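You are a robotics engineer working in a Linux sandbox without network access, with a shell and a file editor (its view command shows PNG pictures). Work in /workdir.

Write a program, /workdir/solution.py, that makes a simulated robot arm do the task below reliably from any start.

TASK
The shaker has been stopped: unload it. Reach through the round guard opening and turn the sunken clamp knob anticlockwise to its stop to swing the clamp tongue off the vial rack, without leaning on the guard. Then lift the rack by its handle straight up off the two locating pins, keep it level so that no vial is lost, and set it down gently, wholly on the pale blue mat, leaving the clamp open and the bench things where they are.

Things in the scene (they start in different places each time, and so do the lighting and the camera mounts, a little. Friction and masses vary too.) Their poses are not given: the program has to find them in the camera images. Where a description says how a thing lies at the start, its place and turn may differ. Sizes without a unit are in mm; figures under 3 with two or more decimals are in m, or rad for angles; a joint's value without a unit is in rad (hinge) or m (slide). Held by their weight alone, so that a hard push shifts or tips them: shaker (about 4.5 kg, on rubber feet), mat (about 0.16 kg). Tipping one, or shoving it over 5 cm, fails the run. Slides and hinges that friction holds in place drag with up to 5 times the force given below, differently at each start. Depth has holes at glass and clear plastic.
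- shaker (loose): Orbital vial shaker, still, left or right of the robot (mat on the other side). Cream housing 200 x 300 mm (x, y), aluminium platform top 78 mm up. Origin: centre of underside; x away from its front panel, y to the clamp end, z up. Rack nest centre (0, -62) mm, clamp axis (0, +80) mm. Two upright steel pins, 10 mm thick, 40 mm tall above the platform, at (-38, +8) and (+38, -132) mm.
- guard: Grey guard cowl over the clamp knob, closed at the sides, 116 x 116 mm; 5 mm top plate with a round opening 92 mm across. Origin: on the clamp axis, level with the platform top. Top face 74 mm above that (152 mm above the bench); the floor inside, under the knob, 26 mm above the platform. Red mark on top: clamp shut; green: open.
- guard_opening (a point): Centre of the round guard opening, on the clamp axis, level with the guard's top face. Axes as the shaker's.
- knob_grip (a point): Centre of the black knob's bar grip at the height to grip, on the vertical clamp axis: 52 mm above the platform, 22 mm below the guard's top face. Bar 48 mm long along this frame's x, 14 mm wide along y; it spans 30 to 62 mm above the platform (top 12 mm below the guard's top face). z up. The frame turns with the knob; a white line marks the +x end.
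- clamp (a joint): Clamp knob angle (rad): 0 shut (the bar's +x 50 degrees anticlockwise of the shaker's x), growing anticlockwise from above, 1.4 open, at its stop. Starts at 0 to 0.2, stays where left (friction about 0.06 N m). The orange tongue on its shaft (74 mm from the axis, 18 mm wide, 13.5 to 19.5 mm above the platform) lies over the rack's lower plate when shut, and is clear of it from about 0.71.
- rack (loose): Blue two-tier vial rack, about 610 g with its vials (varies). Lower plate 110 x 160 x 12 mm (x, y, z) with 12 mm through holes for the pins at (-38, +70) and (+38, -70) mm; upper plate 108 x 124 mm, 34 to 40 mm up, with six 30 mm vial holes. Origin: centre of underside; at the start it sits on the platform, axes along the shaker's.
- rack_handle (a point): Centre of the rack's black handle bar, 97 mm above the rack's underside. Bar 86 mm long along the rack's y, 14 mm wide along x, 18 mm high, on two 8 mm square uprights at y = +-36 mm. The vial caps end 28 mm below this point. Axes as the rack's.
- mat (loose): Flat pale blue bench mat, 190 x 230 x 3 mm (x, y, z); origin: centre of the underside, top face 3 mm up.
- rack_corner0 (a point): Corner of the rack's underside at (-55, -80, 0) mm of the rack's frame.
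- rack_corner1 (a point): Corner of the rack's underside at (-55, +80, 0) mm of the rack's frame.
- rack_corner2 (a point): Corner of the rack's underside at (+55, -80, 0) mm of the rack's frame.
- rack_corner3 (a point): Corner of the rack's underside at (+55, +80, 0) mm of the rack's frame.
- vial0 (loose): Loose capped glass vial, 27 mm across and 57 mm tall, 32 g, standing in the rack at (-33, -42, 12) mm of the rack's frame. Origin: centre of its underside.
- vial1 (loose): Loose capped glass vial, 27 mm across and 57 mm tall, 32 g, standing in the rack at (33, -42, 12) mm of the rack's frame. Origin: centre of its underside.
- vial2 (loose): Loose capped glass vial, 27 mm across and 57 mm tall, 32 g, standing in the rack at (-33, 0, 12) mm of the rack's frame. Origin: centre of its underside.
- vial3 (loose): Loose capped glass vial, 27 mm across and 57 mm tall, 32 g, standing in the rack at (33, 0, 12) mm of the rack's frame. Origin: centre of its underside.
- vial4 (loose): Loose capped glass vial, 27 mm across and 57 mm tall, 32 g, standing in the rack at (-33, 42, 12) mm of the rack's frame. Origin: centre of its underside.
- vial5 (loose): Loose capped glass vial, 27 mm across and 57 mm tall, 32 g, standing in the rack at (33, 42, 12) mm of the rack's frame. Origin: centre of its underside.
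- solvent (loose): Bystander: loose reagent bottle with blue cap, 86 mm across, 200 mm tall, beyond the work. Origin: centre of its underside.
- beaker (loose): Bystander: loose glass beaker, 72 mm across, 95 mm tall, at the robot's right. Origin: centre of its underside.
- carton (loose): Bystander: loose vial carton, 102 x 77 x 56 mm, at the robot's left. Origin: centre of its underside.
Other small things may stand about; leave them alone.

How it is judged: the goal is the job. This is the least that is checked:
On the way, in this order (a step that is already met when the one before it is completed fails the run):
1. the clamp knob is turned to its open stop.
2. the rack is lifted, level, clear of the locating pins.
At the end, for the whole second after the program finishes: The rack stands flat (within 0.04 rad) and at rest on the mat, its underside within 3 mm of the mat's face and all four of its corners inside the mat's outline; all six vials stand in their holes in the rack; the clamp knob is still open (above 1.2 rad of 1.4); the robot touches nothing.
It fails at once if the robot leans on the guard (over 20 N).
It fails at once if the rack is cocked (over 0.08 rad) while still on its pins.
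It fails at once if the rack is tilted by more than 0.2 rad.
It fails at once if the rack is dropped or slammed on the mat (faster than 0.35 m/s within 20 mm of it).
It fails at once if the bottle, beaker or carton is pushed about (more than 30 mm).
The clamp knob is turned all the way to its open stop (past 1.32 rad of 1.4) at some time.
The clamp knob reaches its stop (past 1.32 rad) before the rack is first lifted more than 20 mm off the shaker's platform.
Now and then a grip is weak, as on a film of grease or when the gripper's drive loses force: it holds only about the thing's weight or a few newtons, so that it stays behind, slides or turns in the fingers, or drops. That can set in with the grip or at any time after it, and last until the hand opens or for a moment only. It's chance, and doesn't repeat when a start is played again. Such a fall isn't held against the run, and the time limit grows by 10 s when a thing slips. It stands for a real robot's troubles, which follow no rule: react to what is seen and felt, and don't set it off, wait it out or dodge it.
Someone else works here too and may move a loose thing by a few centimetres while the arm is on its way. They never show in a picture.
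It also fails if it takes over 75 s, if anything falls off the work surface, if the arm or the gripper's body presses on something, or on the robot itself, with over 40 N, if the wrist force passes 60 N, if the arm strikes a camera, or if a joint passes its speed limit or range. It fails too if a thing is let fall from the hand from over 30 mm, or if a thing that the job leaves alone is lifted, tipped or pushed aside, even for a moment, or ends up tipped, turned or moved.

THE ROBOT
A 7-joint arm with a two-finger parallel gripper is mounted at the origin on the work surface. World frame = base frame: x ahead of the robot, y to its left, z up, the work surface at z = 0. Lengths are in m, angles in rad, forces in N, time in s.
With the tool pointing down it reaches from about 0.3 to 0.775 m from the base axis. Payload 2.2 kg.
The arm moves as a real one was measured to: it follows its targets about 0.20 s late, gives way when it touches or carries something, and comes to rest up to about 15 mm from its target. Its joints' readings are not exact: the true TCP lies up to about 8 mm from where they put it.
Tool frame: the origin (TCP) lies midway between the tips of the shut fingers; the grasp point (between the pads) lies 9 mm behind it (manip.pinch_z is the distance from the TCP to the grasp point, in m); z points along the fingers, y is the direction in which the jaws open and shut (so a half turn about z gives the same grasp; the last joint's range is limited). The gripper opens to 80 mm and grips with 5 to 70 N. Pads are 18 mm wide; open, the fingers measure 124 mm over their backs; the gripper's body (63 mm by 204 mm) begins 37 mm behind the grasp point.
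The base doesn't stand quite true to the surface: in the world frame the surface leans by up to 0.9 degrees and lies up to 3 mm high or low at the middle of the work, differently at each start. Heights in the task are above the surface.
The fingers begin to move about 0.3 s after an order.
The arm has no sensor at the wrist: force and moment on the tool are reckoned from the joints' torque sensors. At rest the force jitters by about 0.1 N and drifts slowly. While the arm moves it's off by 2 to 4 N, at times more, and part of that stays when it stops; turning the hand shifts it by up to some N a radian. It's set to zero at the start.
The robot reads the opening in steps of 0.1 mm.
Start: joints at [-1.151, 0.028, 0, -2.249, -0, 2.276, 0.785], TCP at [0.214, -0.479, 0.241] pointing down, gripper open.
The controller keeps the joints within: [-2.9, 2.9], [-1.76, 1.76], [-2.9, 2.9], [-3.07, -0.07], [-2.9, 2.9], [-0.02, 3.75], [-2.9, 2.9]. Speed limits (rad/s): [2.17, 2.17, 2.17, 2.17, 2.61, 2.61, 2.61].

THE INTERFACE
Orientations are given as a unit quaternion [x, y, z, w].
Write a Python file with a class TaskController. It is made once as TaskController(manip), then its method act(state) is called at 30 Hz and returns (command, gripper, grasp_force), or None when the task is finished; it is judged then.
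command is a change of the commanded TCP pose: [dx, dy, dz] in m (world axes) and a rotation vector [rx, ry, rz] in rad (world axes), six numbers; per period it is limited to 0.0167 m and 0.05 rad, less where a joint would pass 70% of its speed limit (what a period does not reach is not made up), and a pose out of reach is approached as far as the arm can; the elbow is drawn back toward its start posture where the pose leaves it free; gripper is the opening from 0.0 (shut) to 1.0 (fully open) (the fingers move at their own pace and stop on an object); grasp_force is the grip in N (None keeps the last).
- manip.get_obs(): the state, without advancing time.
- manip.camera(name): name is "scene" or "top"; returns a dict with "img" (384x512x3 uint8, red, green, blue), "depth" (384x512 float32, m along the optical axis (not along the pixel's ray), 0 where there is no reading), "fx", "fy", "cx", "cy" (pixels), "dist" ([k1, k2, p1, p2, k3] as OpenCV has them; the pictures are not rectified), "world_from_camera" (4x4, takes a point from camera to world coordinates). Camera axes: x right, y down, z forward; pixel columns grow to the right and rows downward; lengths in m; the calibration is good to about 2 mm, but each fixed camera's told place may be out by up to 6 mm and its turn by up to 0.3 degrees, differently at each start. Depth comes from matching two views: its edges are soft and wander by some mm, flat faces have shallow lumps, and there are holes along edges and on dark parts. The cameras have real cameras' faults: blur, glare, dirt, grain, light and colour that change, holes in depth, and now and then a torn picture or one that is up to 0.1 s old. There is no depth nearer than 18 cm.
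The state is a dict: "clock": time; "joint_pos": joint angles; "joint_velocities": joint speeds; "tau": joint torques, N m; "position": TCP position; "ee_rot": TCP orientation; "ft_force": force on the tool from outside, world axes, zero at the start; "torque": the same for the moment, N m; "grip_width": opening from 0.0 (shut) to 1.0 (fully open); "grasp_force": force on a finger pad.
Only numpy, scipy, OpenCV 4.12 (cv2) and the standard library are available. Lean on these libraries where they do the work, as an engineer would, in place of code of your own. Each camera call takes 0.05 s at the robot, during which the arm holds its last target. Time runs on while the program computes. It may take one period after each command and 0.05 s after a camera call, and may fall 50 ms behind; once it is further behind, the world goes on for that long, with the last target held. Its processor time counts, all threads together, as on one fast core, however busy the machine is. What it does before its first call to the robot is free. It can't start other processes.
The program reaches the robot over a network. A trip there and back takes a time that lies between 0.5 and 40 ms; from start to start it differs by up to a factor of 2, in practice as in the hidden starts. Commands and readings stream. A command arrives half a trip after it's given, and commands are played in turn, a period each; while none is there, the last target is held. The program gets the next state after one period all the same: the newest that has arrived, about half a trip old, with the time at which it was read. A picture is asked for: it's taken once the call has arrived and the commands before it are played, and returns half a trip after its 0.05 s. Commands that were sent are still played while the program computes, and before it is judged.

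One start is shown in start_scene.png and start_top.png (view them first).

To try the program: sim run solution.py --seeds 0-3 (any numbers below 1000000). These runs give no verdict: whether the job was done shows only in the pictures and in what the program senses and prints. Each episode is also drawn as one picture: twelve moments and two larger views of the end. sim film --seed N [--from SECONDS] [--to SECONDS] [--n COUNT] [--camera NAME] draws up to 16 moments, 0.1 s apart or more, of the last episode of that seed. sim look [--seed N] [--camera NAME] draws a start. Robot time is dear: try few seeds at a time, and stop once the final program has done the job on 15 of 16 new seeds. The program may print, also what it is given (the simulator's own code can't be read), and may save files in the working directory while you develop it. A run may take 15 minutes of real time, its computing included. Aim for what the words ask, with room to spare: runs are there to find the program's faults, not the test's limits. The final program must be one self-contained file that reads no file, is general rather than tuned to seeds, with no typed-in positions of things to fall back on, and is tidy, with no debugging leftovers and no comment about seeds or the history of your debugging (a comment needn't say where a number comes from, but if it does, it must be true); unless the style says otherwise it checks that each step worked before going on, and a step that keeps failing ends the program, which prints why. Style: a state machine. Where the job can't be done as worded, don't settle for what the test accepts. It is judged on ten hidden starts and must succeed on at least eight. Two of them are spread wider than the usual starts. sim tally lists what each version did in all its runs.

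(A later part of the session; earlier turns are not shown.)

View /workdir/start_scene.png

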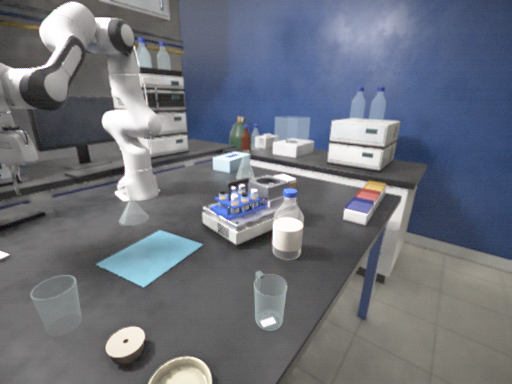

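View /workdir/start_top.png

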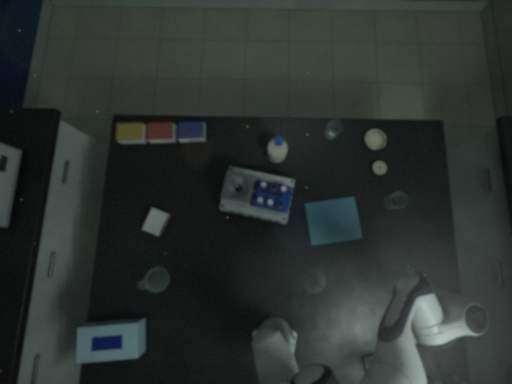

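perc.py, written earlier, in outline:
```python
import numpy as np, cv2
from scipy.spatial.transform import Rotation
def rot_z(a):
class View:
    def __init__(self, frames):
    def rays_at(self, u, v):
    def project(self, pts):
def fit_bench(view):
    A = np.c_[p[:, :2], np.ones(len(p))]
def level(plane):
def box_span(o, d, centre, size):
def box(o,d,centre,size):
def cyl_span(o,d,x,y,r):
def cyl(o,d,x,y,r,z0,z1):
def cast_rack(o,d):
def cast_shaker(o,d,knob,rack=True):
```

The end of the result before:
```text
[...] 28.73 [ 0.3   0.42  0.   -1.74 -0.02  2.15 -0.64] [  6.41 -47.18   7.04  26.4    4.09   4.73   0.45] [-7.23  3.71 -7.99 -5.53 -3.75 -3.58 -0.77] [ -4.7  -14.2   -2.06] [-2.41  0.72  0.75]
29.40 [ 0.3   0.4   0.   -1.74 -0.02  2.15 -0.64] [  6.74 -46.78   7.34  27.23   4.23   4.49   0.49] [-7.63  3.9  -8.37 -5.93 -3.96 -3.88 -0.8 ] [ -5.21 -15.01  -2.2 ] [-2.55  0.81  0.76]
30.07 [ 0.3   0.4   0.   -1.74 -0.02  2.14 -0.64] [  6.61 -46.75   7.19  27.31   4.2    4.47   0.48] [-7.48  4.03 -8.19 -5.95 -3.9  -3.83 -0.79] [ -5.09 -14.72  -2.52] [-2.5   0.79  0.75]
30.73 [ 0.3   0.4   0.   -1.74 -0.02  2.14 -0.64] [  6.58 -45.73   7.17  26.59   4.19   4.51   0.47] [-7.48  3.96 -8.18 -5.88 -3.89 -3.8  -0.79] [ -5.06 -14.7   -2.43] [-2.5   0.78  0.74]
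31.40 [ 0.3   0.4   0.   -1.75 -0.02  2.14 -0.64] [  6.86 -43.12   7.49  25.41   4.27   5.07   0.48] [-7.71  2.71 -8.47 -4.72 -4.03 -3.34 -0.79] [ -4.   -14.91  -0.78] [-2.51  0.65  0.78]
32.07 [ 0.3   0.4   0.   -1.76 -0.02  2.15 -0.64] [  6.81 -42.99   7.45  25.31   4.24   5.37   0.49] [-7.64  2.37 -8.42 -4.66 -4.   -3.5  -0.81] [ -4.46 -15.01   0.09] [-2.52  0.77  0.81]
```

```bash
cd /workdir; cat > t4.py <<'E'
from perc import *
import pickle,glob
from scipy.optimize import least_squares
allp=[]
for f in sorted(glob.glob('data/s*.pkl')):
    log,shots=pickle.load(open(f,'rb'))
    S=[]
    for fr,st in shots[1:]:
        V=View(fr['scene']);R=Rotation.from_quat(st['ee_rot']).as_matrix()
        q=(V.points-st['position'])@R
        m=(V.depth>0)&(abs(q[...,0])<.07)&(abs(q[...,1])<.13)&(q[...,2]<.02)&(q[...,2]>-.22)
        S.append((V.points[m],st['position'],R))
        k=(q[m][:,2]<-.155)&(q[m][:,2]>-.19)
        c=q[m][k]
        r=least_squares(lambda x:np.hypot(c[:,0]-x[0],c[:,1]-x[1])-.044,[0,0],loss='cauchy',f_scale=.002)
        print((R@np.r_[r.x,0]*1000).round(1),np.std(r.fun))
        S[-1]+=(R@np.r_[r.x,0],)
    off=np.mean([s[3] for s in S],0)
    allp.append(np.vstack([(p-off-o)@R for p,o,R,_ in S]))
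def plot(a,b,sel,P,im,col):
    for x,y in zip(a[sel],b[sel]): cv2.circle(im,(int(330+x*2800),int(y*2800)),1,col,-1)
ims=[]
for kind in range(6):
    im=np.full((700,660,3),255,np.uint8)
    for g in np.arange(-.24,.24,.01):
        c=(150,150,150) if round(g*100)%5==0 else (230,230,230)
        cv2.line(im,(int(330+g*2800),0),(int(330+g*2800),700),c);cv2.line(im,(0,int((g+.2)*2800)),(660,int((g+.2)*2800)),c)
    for P,col in zip(allp,[(255,0,0),(0,0,255)]):
        x,y,z=P.T
        if kind==0: plot(y,z+.2,abs(x)<.012,P,im,col)
        if kind==1: plot(x,z+.2,(abs(y)<.075)&(abs(y)>.045),P,im,col)
        if kind==2: plot(x,z+.2,(abs(y)<.04),P,im,col)
        if kind==3: plot(y,x+.1,(z<-.05)&(z>-.07),P,im,col)
        if kind==4: plot(y,x+.1,(z<-.08)&(z>-.1),P,im,col)
        if kind==5: plot(y,x+.05,(z>-.035),P,im,col);plot(y,x+.15,(z<-.155)&(z>-.19),P,im,col)
    ims.append(im)
cv2.imwrite('o.png',np.vstack([np.hstack(ims[:3]),np.hstack(ims[3:])]))
E
python3 t4.py; for s in 4 5 6 7 8 9 10 11 12 13 14 15 16 17 18 19; do sim look --seed $s --camera top; done | tail -3; ls pics; sim tally
```

View /workdir/o.png

```text
[-5.7  1.2  0.1] 0.00880161701277116
[-5.4  0.9  0.1] 0.021670460411414374
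[-5.5  0.4  0.1] 0.02013849262371911
[-5.8  0.9  0.1] 0.00877558977594722
[-5.6  0.4  0.1] 0.003952957417369666
[-0.2 -3.5  0.1] 0.004812432768672198
[ 0.1 -3.4  0. ] 0.01163903120484053
[-0.3 -4.2  0. ] 0.006775535071555946
[ 0.7 -3.  -0. ] 0.005212032320039402
[ 0.4 -3.5 -0. ] 0.008447913024638461
picture: /workdir/pics/look_14.png
picture: /workdir/pics/look_15.png
picture: /workdir/pics/look_16.png
film_6_0.png
film_6_1.png
look_1.png
look_10.png
look_11.png
look_12.png
look_13.png
look_14.png
look_15.png
look_16.png
look_2.png
look_3.png
look_4.png
look_5.png
look_6.png
look_7.png
look_8.png
look_9.png
version 1, grab.py: 4 runs, on seeds 0-3; peak wrist force 0 N, highest fall 0 mm, largest shift of a thing to be left alone 0 mm
version 2, exp1.py: 2 runs, on seeds 0-1; peak wrist force 1 N, highest fall 0 mm, largest shift of a thing to be left alone 0 mm
The program as it stands hasn't run.
```

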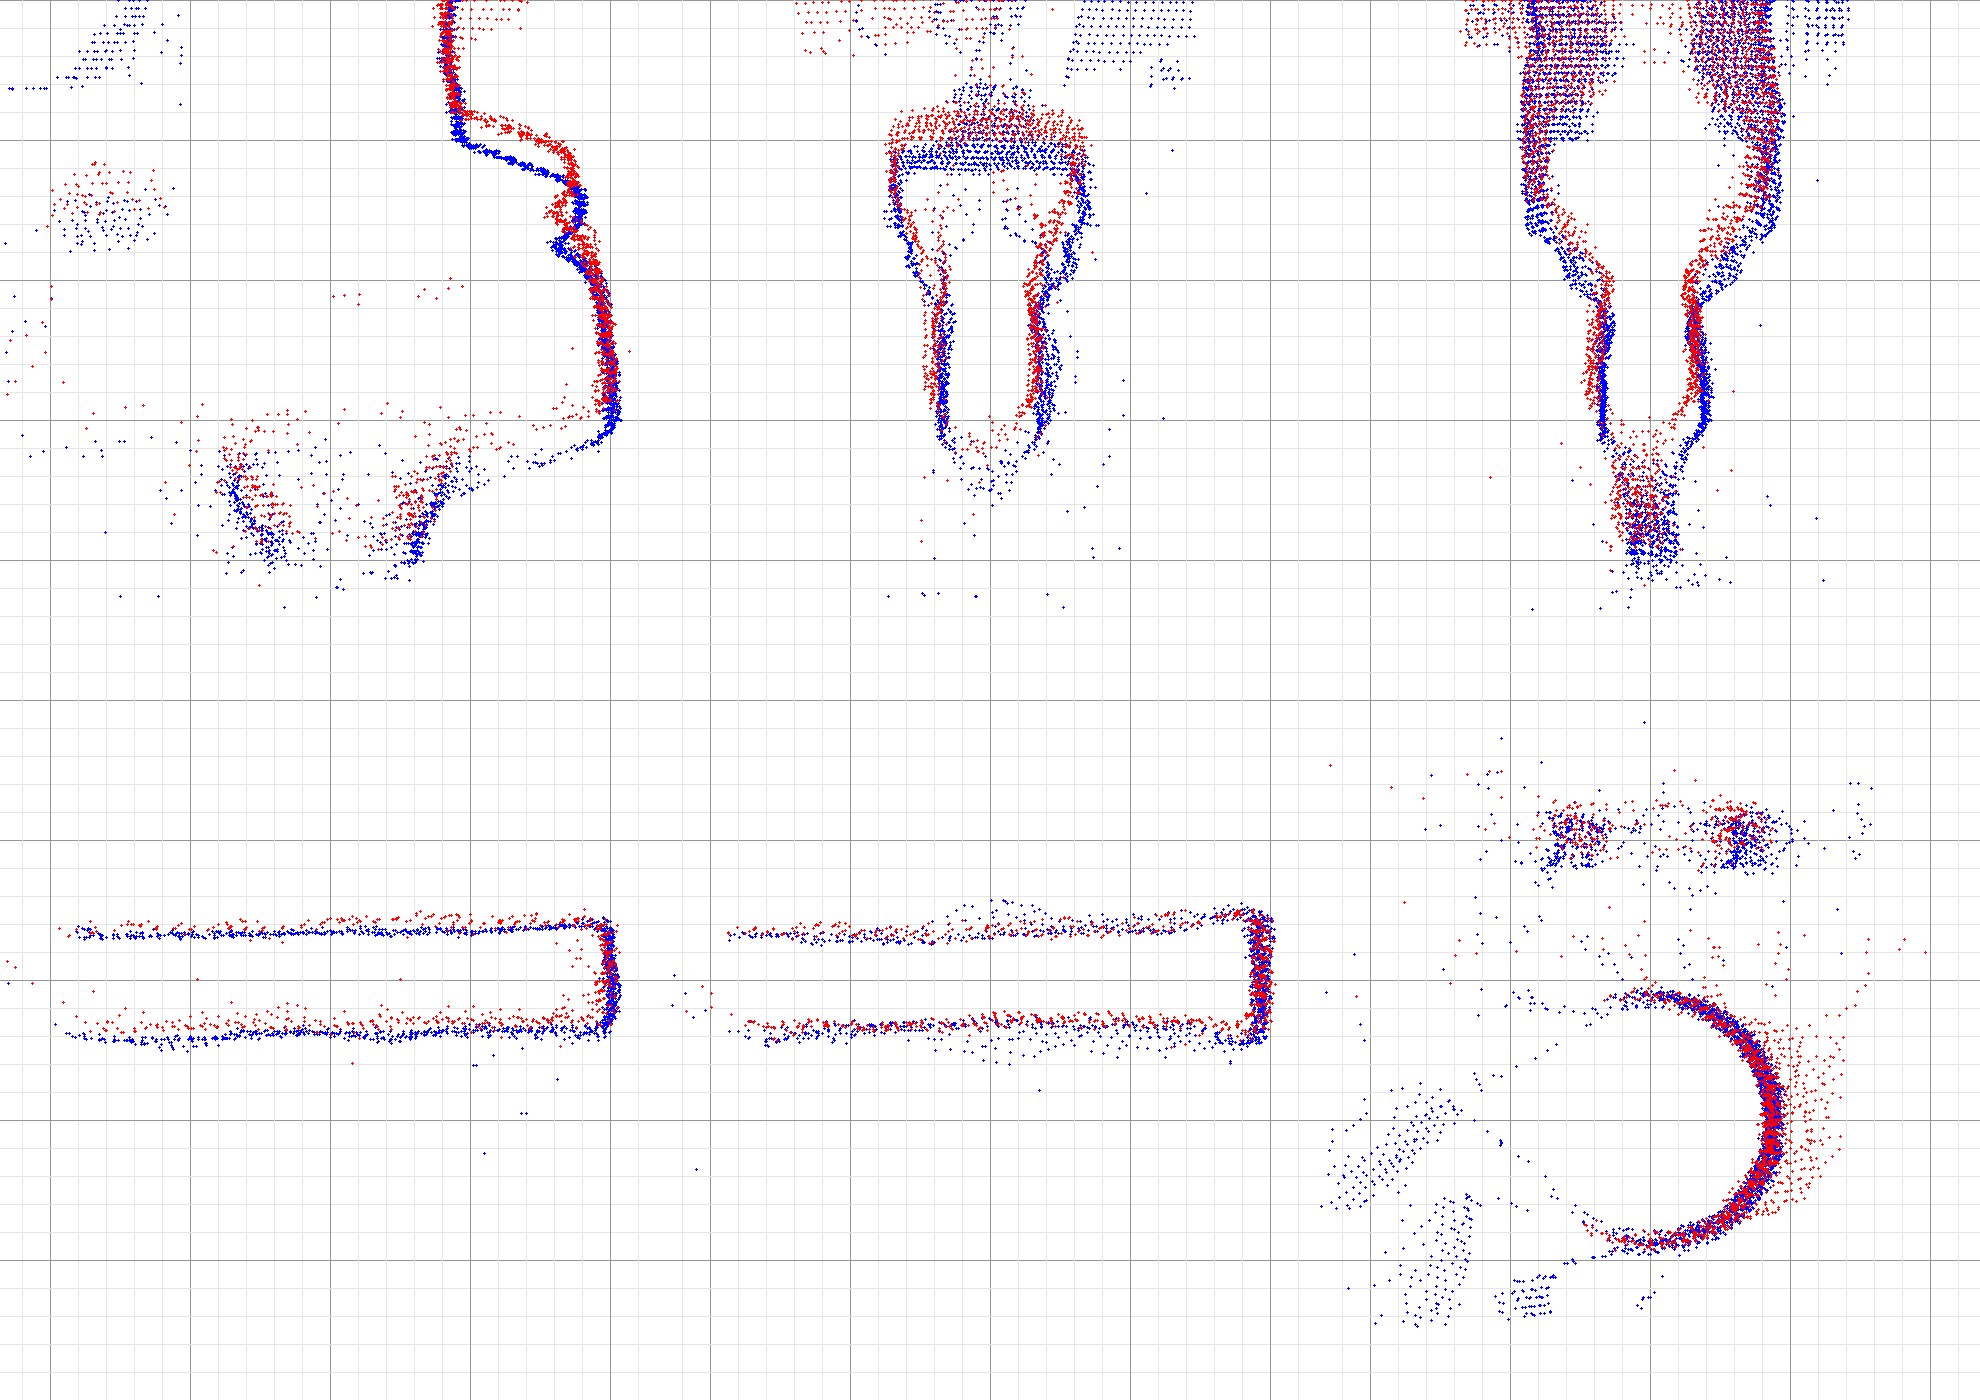

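```bash
cd /workdir; python3 -c "
import cv2,numpy as np
I=[cv2.imread(f'pics/look_{i}.png') for i in range(1,17)];print(I[0].shape)
I=[cv2.resize(i,(512,384))[80:,30:] for i in I]
cv2.imwrite('o.png',np.vstack([np.hstack(I[k*4:k*4+4]) for k in range(4)]))"
```

View /workdir/o.png

```text
(384, 512, 3)
```

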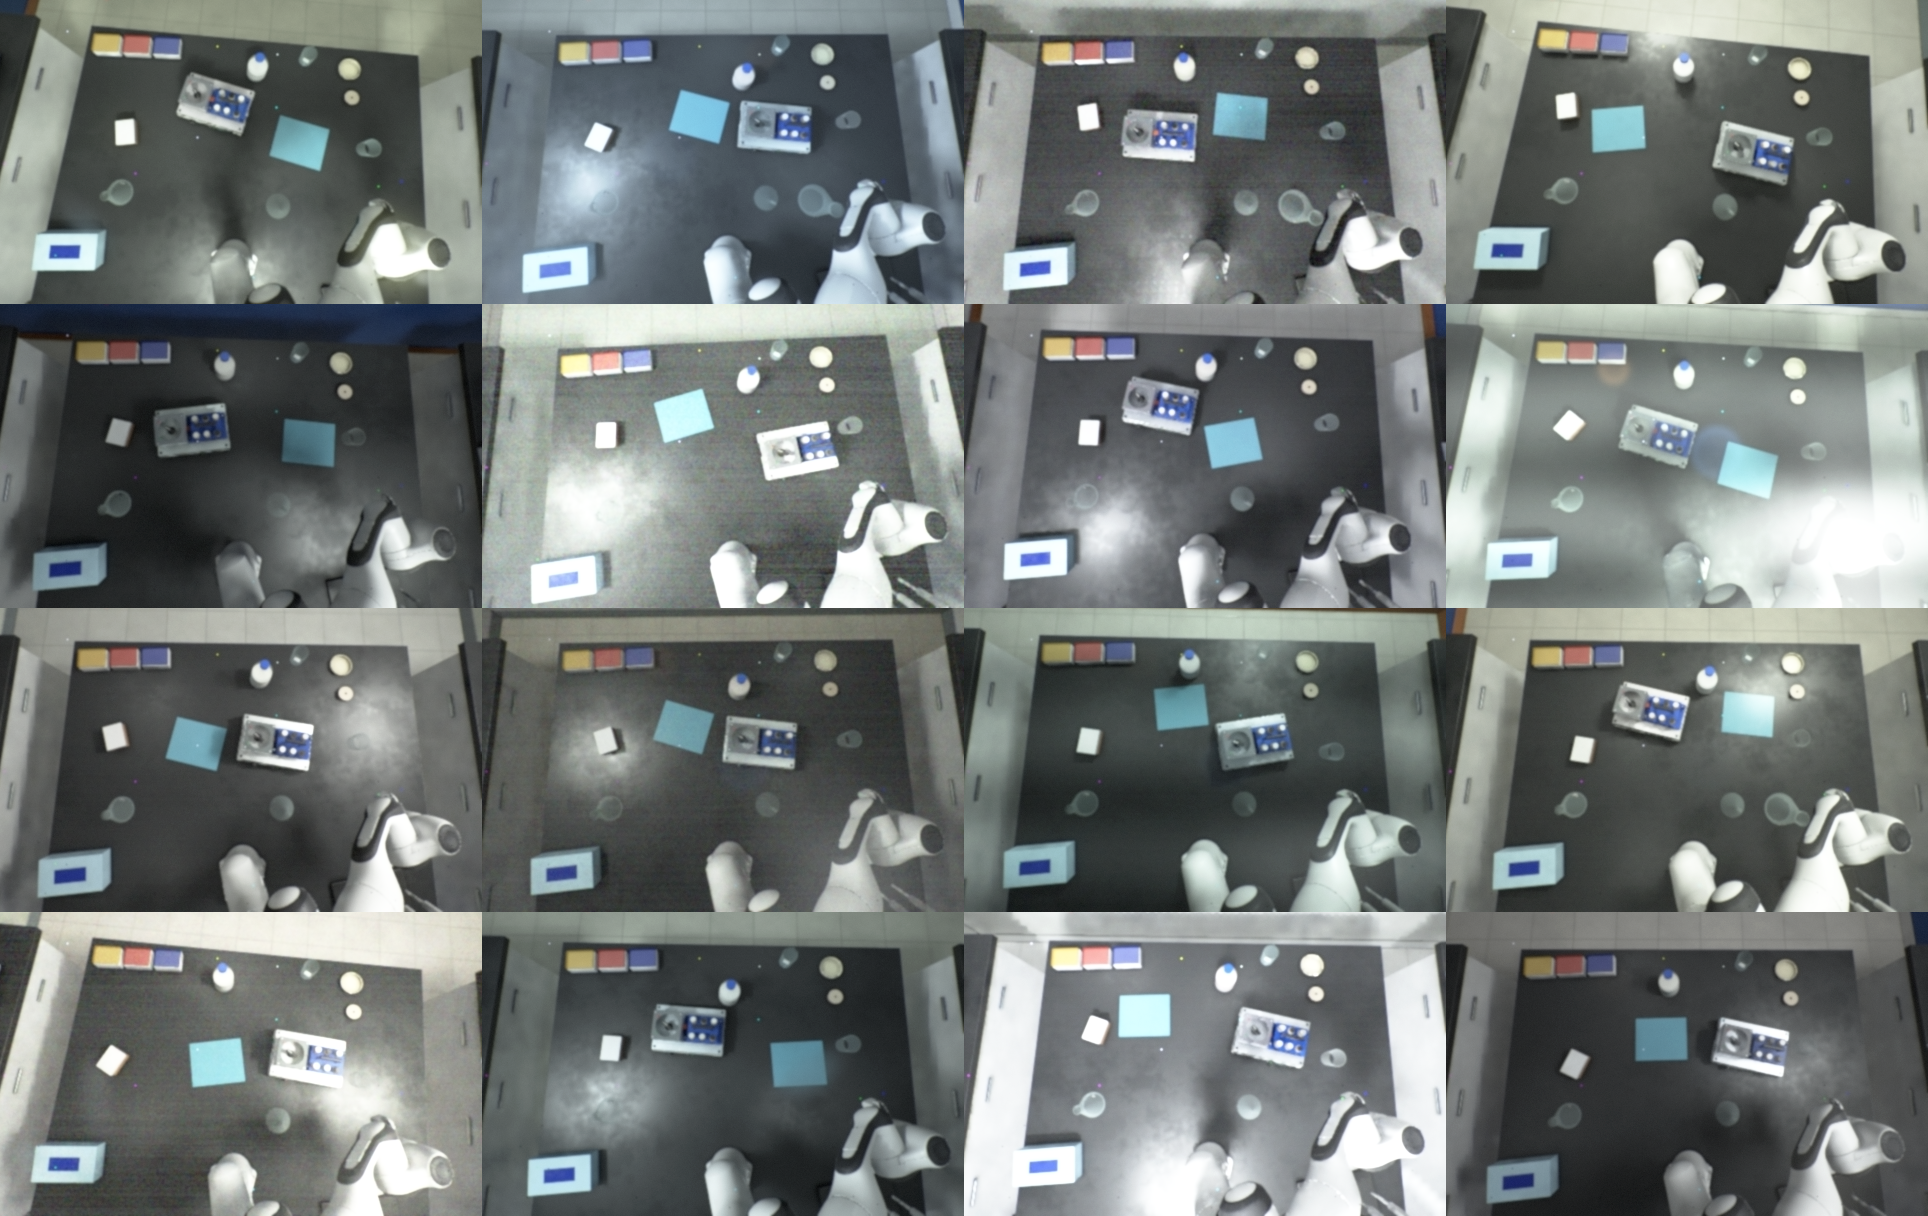

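```bash
cd /workdir; cat > t5.py <<'E'
from perc import *
import pickle,glob
from scipy.optimize import least_squares
np.set_printoptions(linewidth=200,precision=1,suppress=True)
def sdf(q,s):
    x,y,z=q.T
    wrist=np.maximum(np.hypot(x,y)-s[0],z+.12)
    body=np.maximum.reduce([abs(x)-s[1],abs(y)-(s[2]+s[3]*(z+.05)),z+.046,-.12-z])
    ledge=np.maximum.reduce([(-.150+s[4]*(y-.065)-z)*.94,abs(x)-s[5],y-s[6],-y,z+.12])
    return np.minimum.reduce([wrist,body,ledge])
E=[]
for f in sorted(glob.glob('data/s*.pkl')):
    log,shots=pickle.load(open(f,'rb'))
    S=[]
    for fr,st in shots[1:]:
        V=View(fr['scene']);R=Rotation.from_quat(st['ee_rot']).as_matrix()
        q=(V.points-st['position'])@R
        m=(V.depth>0)&(abs(q[...,0])<.06)&(abs(q[...,1])<.12)&(((q[...,2]<-.055)&(q[...,2]>-.09))|((q[...,2]<-.128)&(q[...,2]>-.195)))
        S.append((q[m],R))
    E.append(S)
s0=np.array([.044,.018,.1,.08,.36,.033,.085])
def res(p): return np.concatenate([sdf(q-p[7+3*i:10+3*i]@R,p[:7]) for i,S in enumerate(E) for q,R in S])
r=least_squares(res,np.r_[s0,np.zeros(6)],loss='cauchy',f_scale=.002,x_scale='jac');print(r.x*1000,np.median(abs(r.fun)));s=r.x[:7]
for S in E:
    for q,R in S:
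        a=least_squares(lambda p:sdf(q-p@R,s),np.zeros(3),loss='cauchy',f_scale=.002)
        b=least_squares(lambda p:sdf((q-p[:3]@R)@rot_z(p[3]),s),np.zeros(4),loss='cauchy',f_scale=.002)
        print(len(q),a.x*1000,(abs(a.fun)<.004).mean().round(2),b.x*1000)
# plant
log,_=pickle.load(open('data/s601_117.pkl','rb'))
t=np.array([l[0]['clock'] for l in log]);P=np.array([l[0]['position'] for l in log]);U=np.array([l[1] for l in log])
print(np.c_[t*1000,U[:,2]*1000,P[:,2]*1000][:40])
E
python3 t5.py
cat > t6.py <<'E'
from perc import *
import pickle,glob
fr,st=pickle.load(open(sorted(glob.glob('data/g*.pkl'))[2],'rb'))
V=View(fr['scene']);pl=fit_bench(V);R=level(pl)@rot_z(.0414);q=(V.points[V.depth>0]-[.4538,-.1711,-.0074])@R
im=np.full((700,1400,3),255,np.uint8)
for g in np.arange(-.2,.2,.01):
    c=(150,150,150) if round(g*100)%5==0 else (230,230,230)
    cv2.line(im,(int(700+g*4000),0),(int(700+g*4000),700),c);cv2.line(im,(0,int(680-g*4000)),(1400,int(680-g*4000)),c)
for p in q[(abs(q[:,1]-.07)<.04)&(abs(q[:,0])<.13)]: cv2.circle(im,(int(700+p[0]*4000),int(680-p[2]*4000)),1,(255,0,0),-1)
for p in q[(abs(q[:,0])<.08)&(q[:,1]<-.1)&(q[:,1]>-.17)]: cv2.circle(im,(int(700+p[1]*4000),int(680-p[2]*4000)),1,(0,0,255),-1)
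cv2.imwrite('o.png',im)
E
python3 t6.py
```

View /workdir/o.png

```text
[ 45.4  18.7 102.9  87.  371.3  35.4  88.2  -6.4   2.1  -7.3  -2.5  -2.2   4. ] 0.0013705049899735726
1206 [-6.5  2.4 -7.3] 0.92 [-6.3  2.7 -7.4 28.1]
1876 [-6.3  2.4 -7.2] 0.85 [-6.   2.6 -7.2 17.4]
1466 [-6.4  1.8 -7.8] 0.86 [-6.5  1.7 -7.8 -1.7]
1211 [-6.7  2.2 -6.7] 0.94 [-6.6  2.4 -6.7 18.4]
1583 [-6.1  2.  -7.4] 0.94 [-6.1  2.3 -7.5 22.1]
711 [-2.8 -1.8  3.8] 0.95 [-2.8 -1.7  3.8 31.5]
1155 [-1.7 -1.2  6.5] 0.89 [-1.5 -1.2  6.6 12.4]
870 [-3.  -2.3  4.4] 0.92 [-2.8 -2.2  4.5 19.2]
707 [-2.1 -2.2  3.2] 0.95 [-1.8 -1.9  3.2 31. ]
1023 [-3.  -2.5  4.5] 0.93 [-2.8 -2.3  4.4 17.2]
[[   0.   240.9  240.3]
 [ 783.3  242.4  240.3]
 [ 816.7  244.8  240.3]
 [ 850.   247.9  240.3]
 [ 883.3  251.8  240.3]
 [ 916.7  256.2  240.3]
 [ 950.   261.1  240.3]
 [ 983.3  266.3  240.4]
 [1016.7  271.8  240.6]
 [1050.   277.5  241.3]
 [1083.3  283.2  242.5]
 [1116.7  288.8  244.5]
 [1150.   294.4  247.3]
 [1183.3  299.6  250.9]
 [1216.7  304.5  255.2]
 [1250.   308.9  260.2]
 [1283.3  312.7  265.7]
 [1316.7  315.9  271.6]
 [1350.   318.3  277.6]
 [1383.3  319.8  283.7]
 [1416.7  320.3  289.7]
 [1450.   320.3  295.4]
 [1483.3  320.3  300.6]
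 [1516.7  320.3  305.3]
 [1550.   320.2  309.2]
 [1583.3  320.2  312.3]
 [1616.7  320.1  314.6]
 [1650.   320.1  316.1]
 [1683.3  320.   316.9]
 [1716.7  319.9  317.3]
 [1750.   319.8  317.4]
 [1783.3  319.7  317.3]
 [1816.7  319.6  317.1]
 [1850.   319.5  316.7]
 [1883.3  319.3  316.3]
 [1916.7  319.2  315.7]
 [1950.   319.1  315.2]
 [1983.3  318.9  314.7]
 [2016.7  318.7  314.2]
 [2050.   318.6  313.8]]
```

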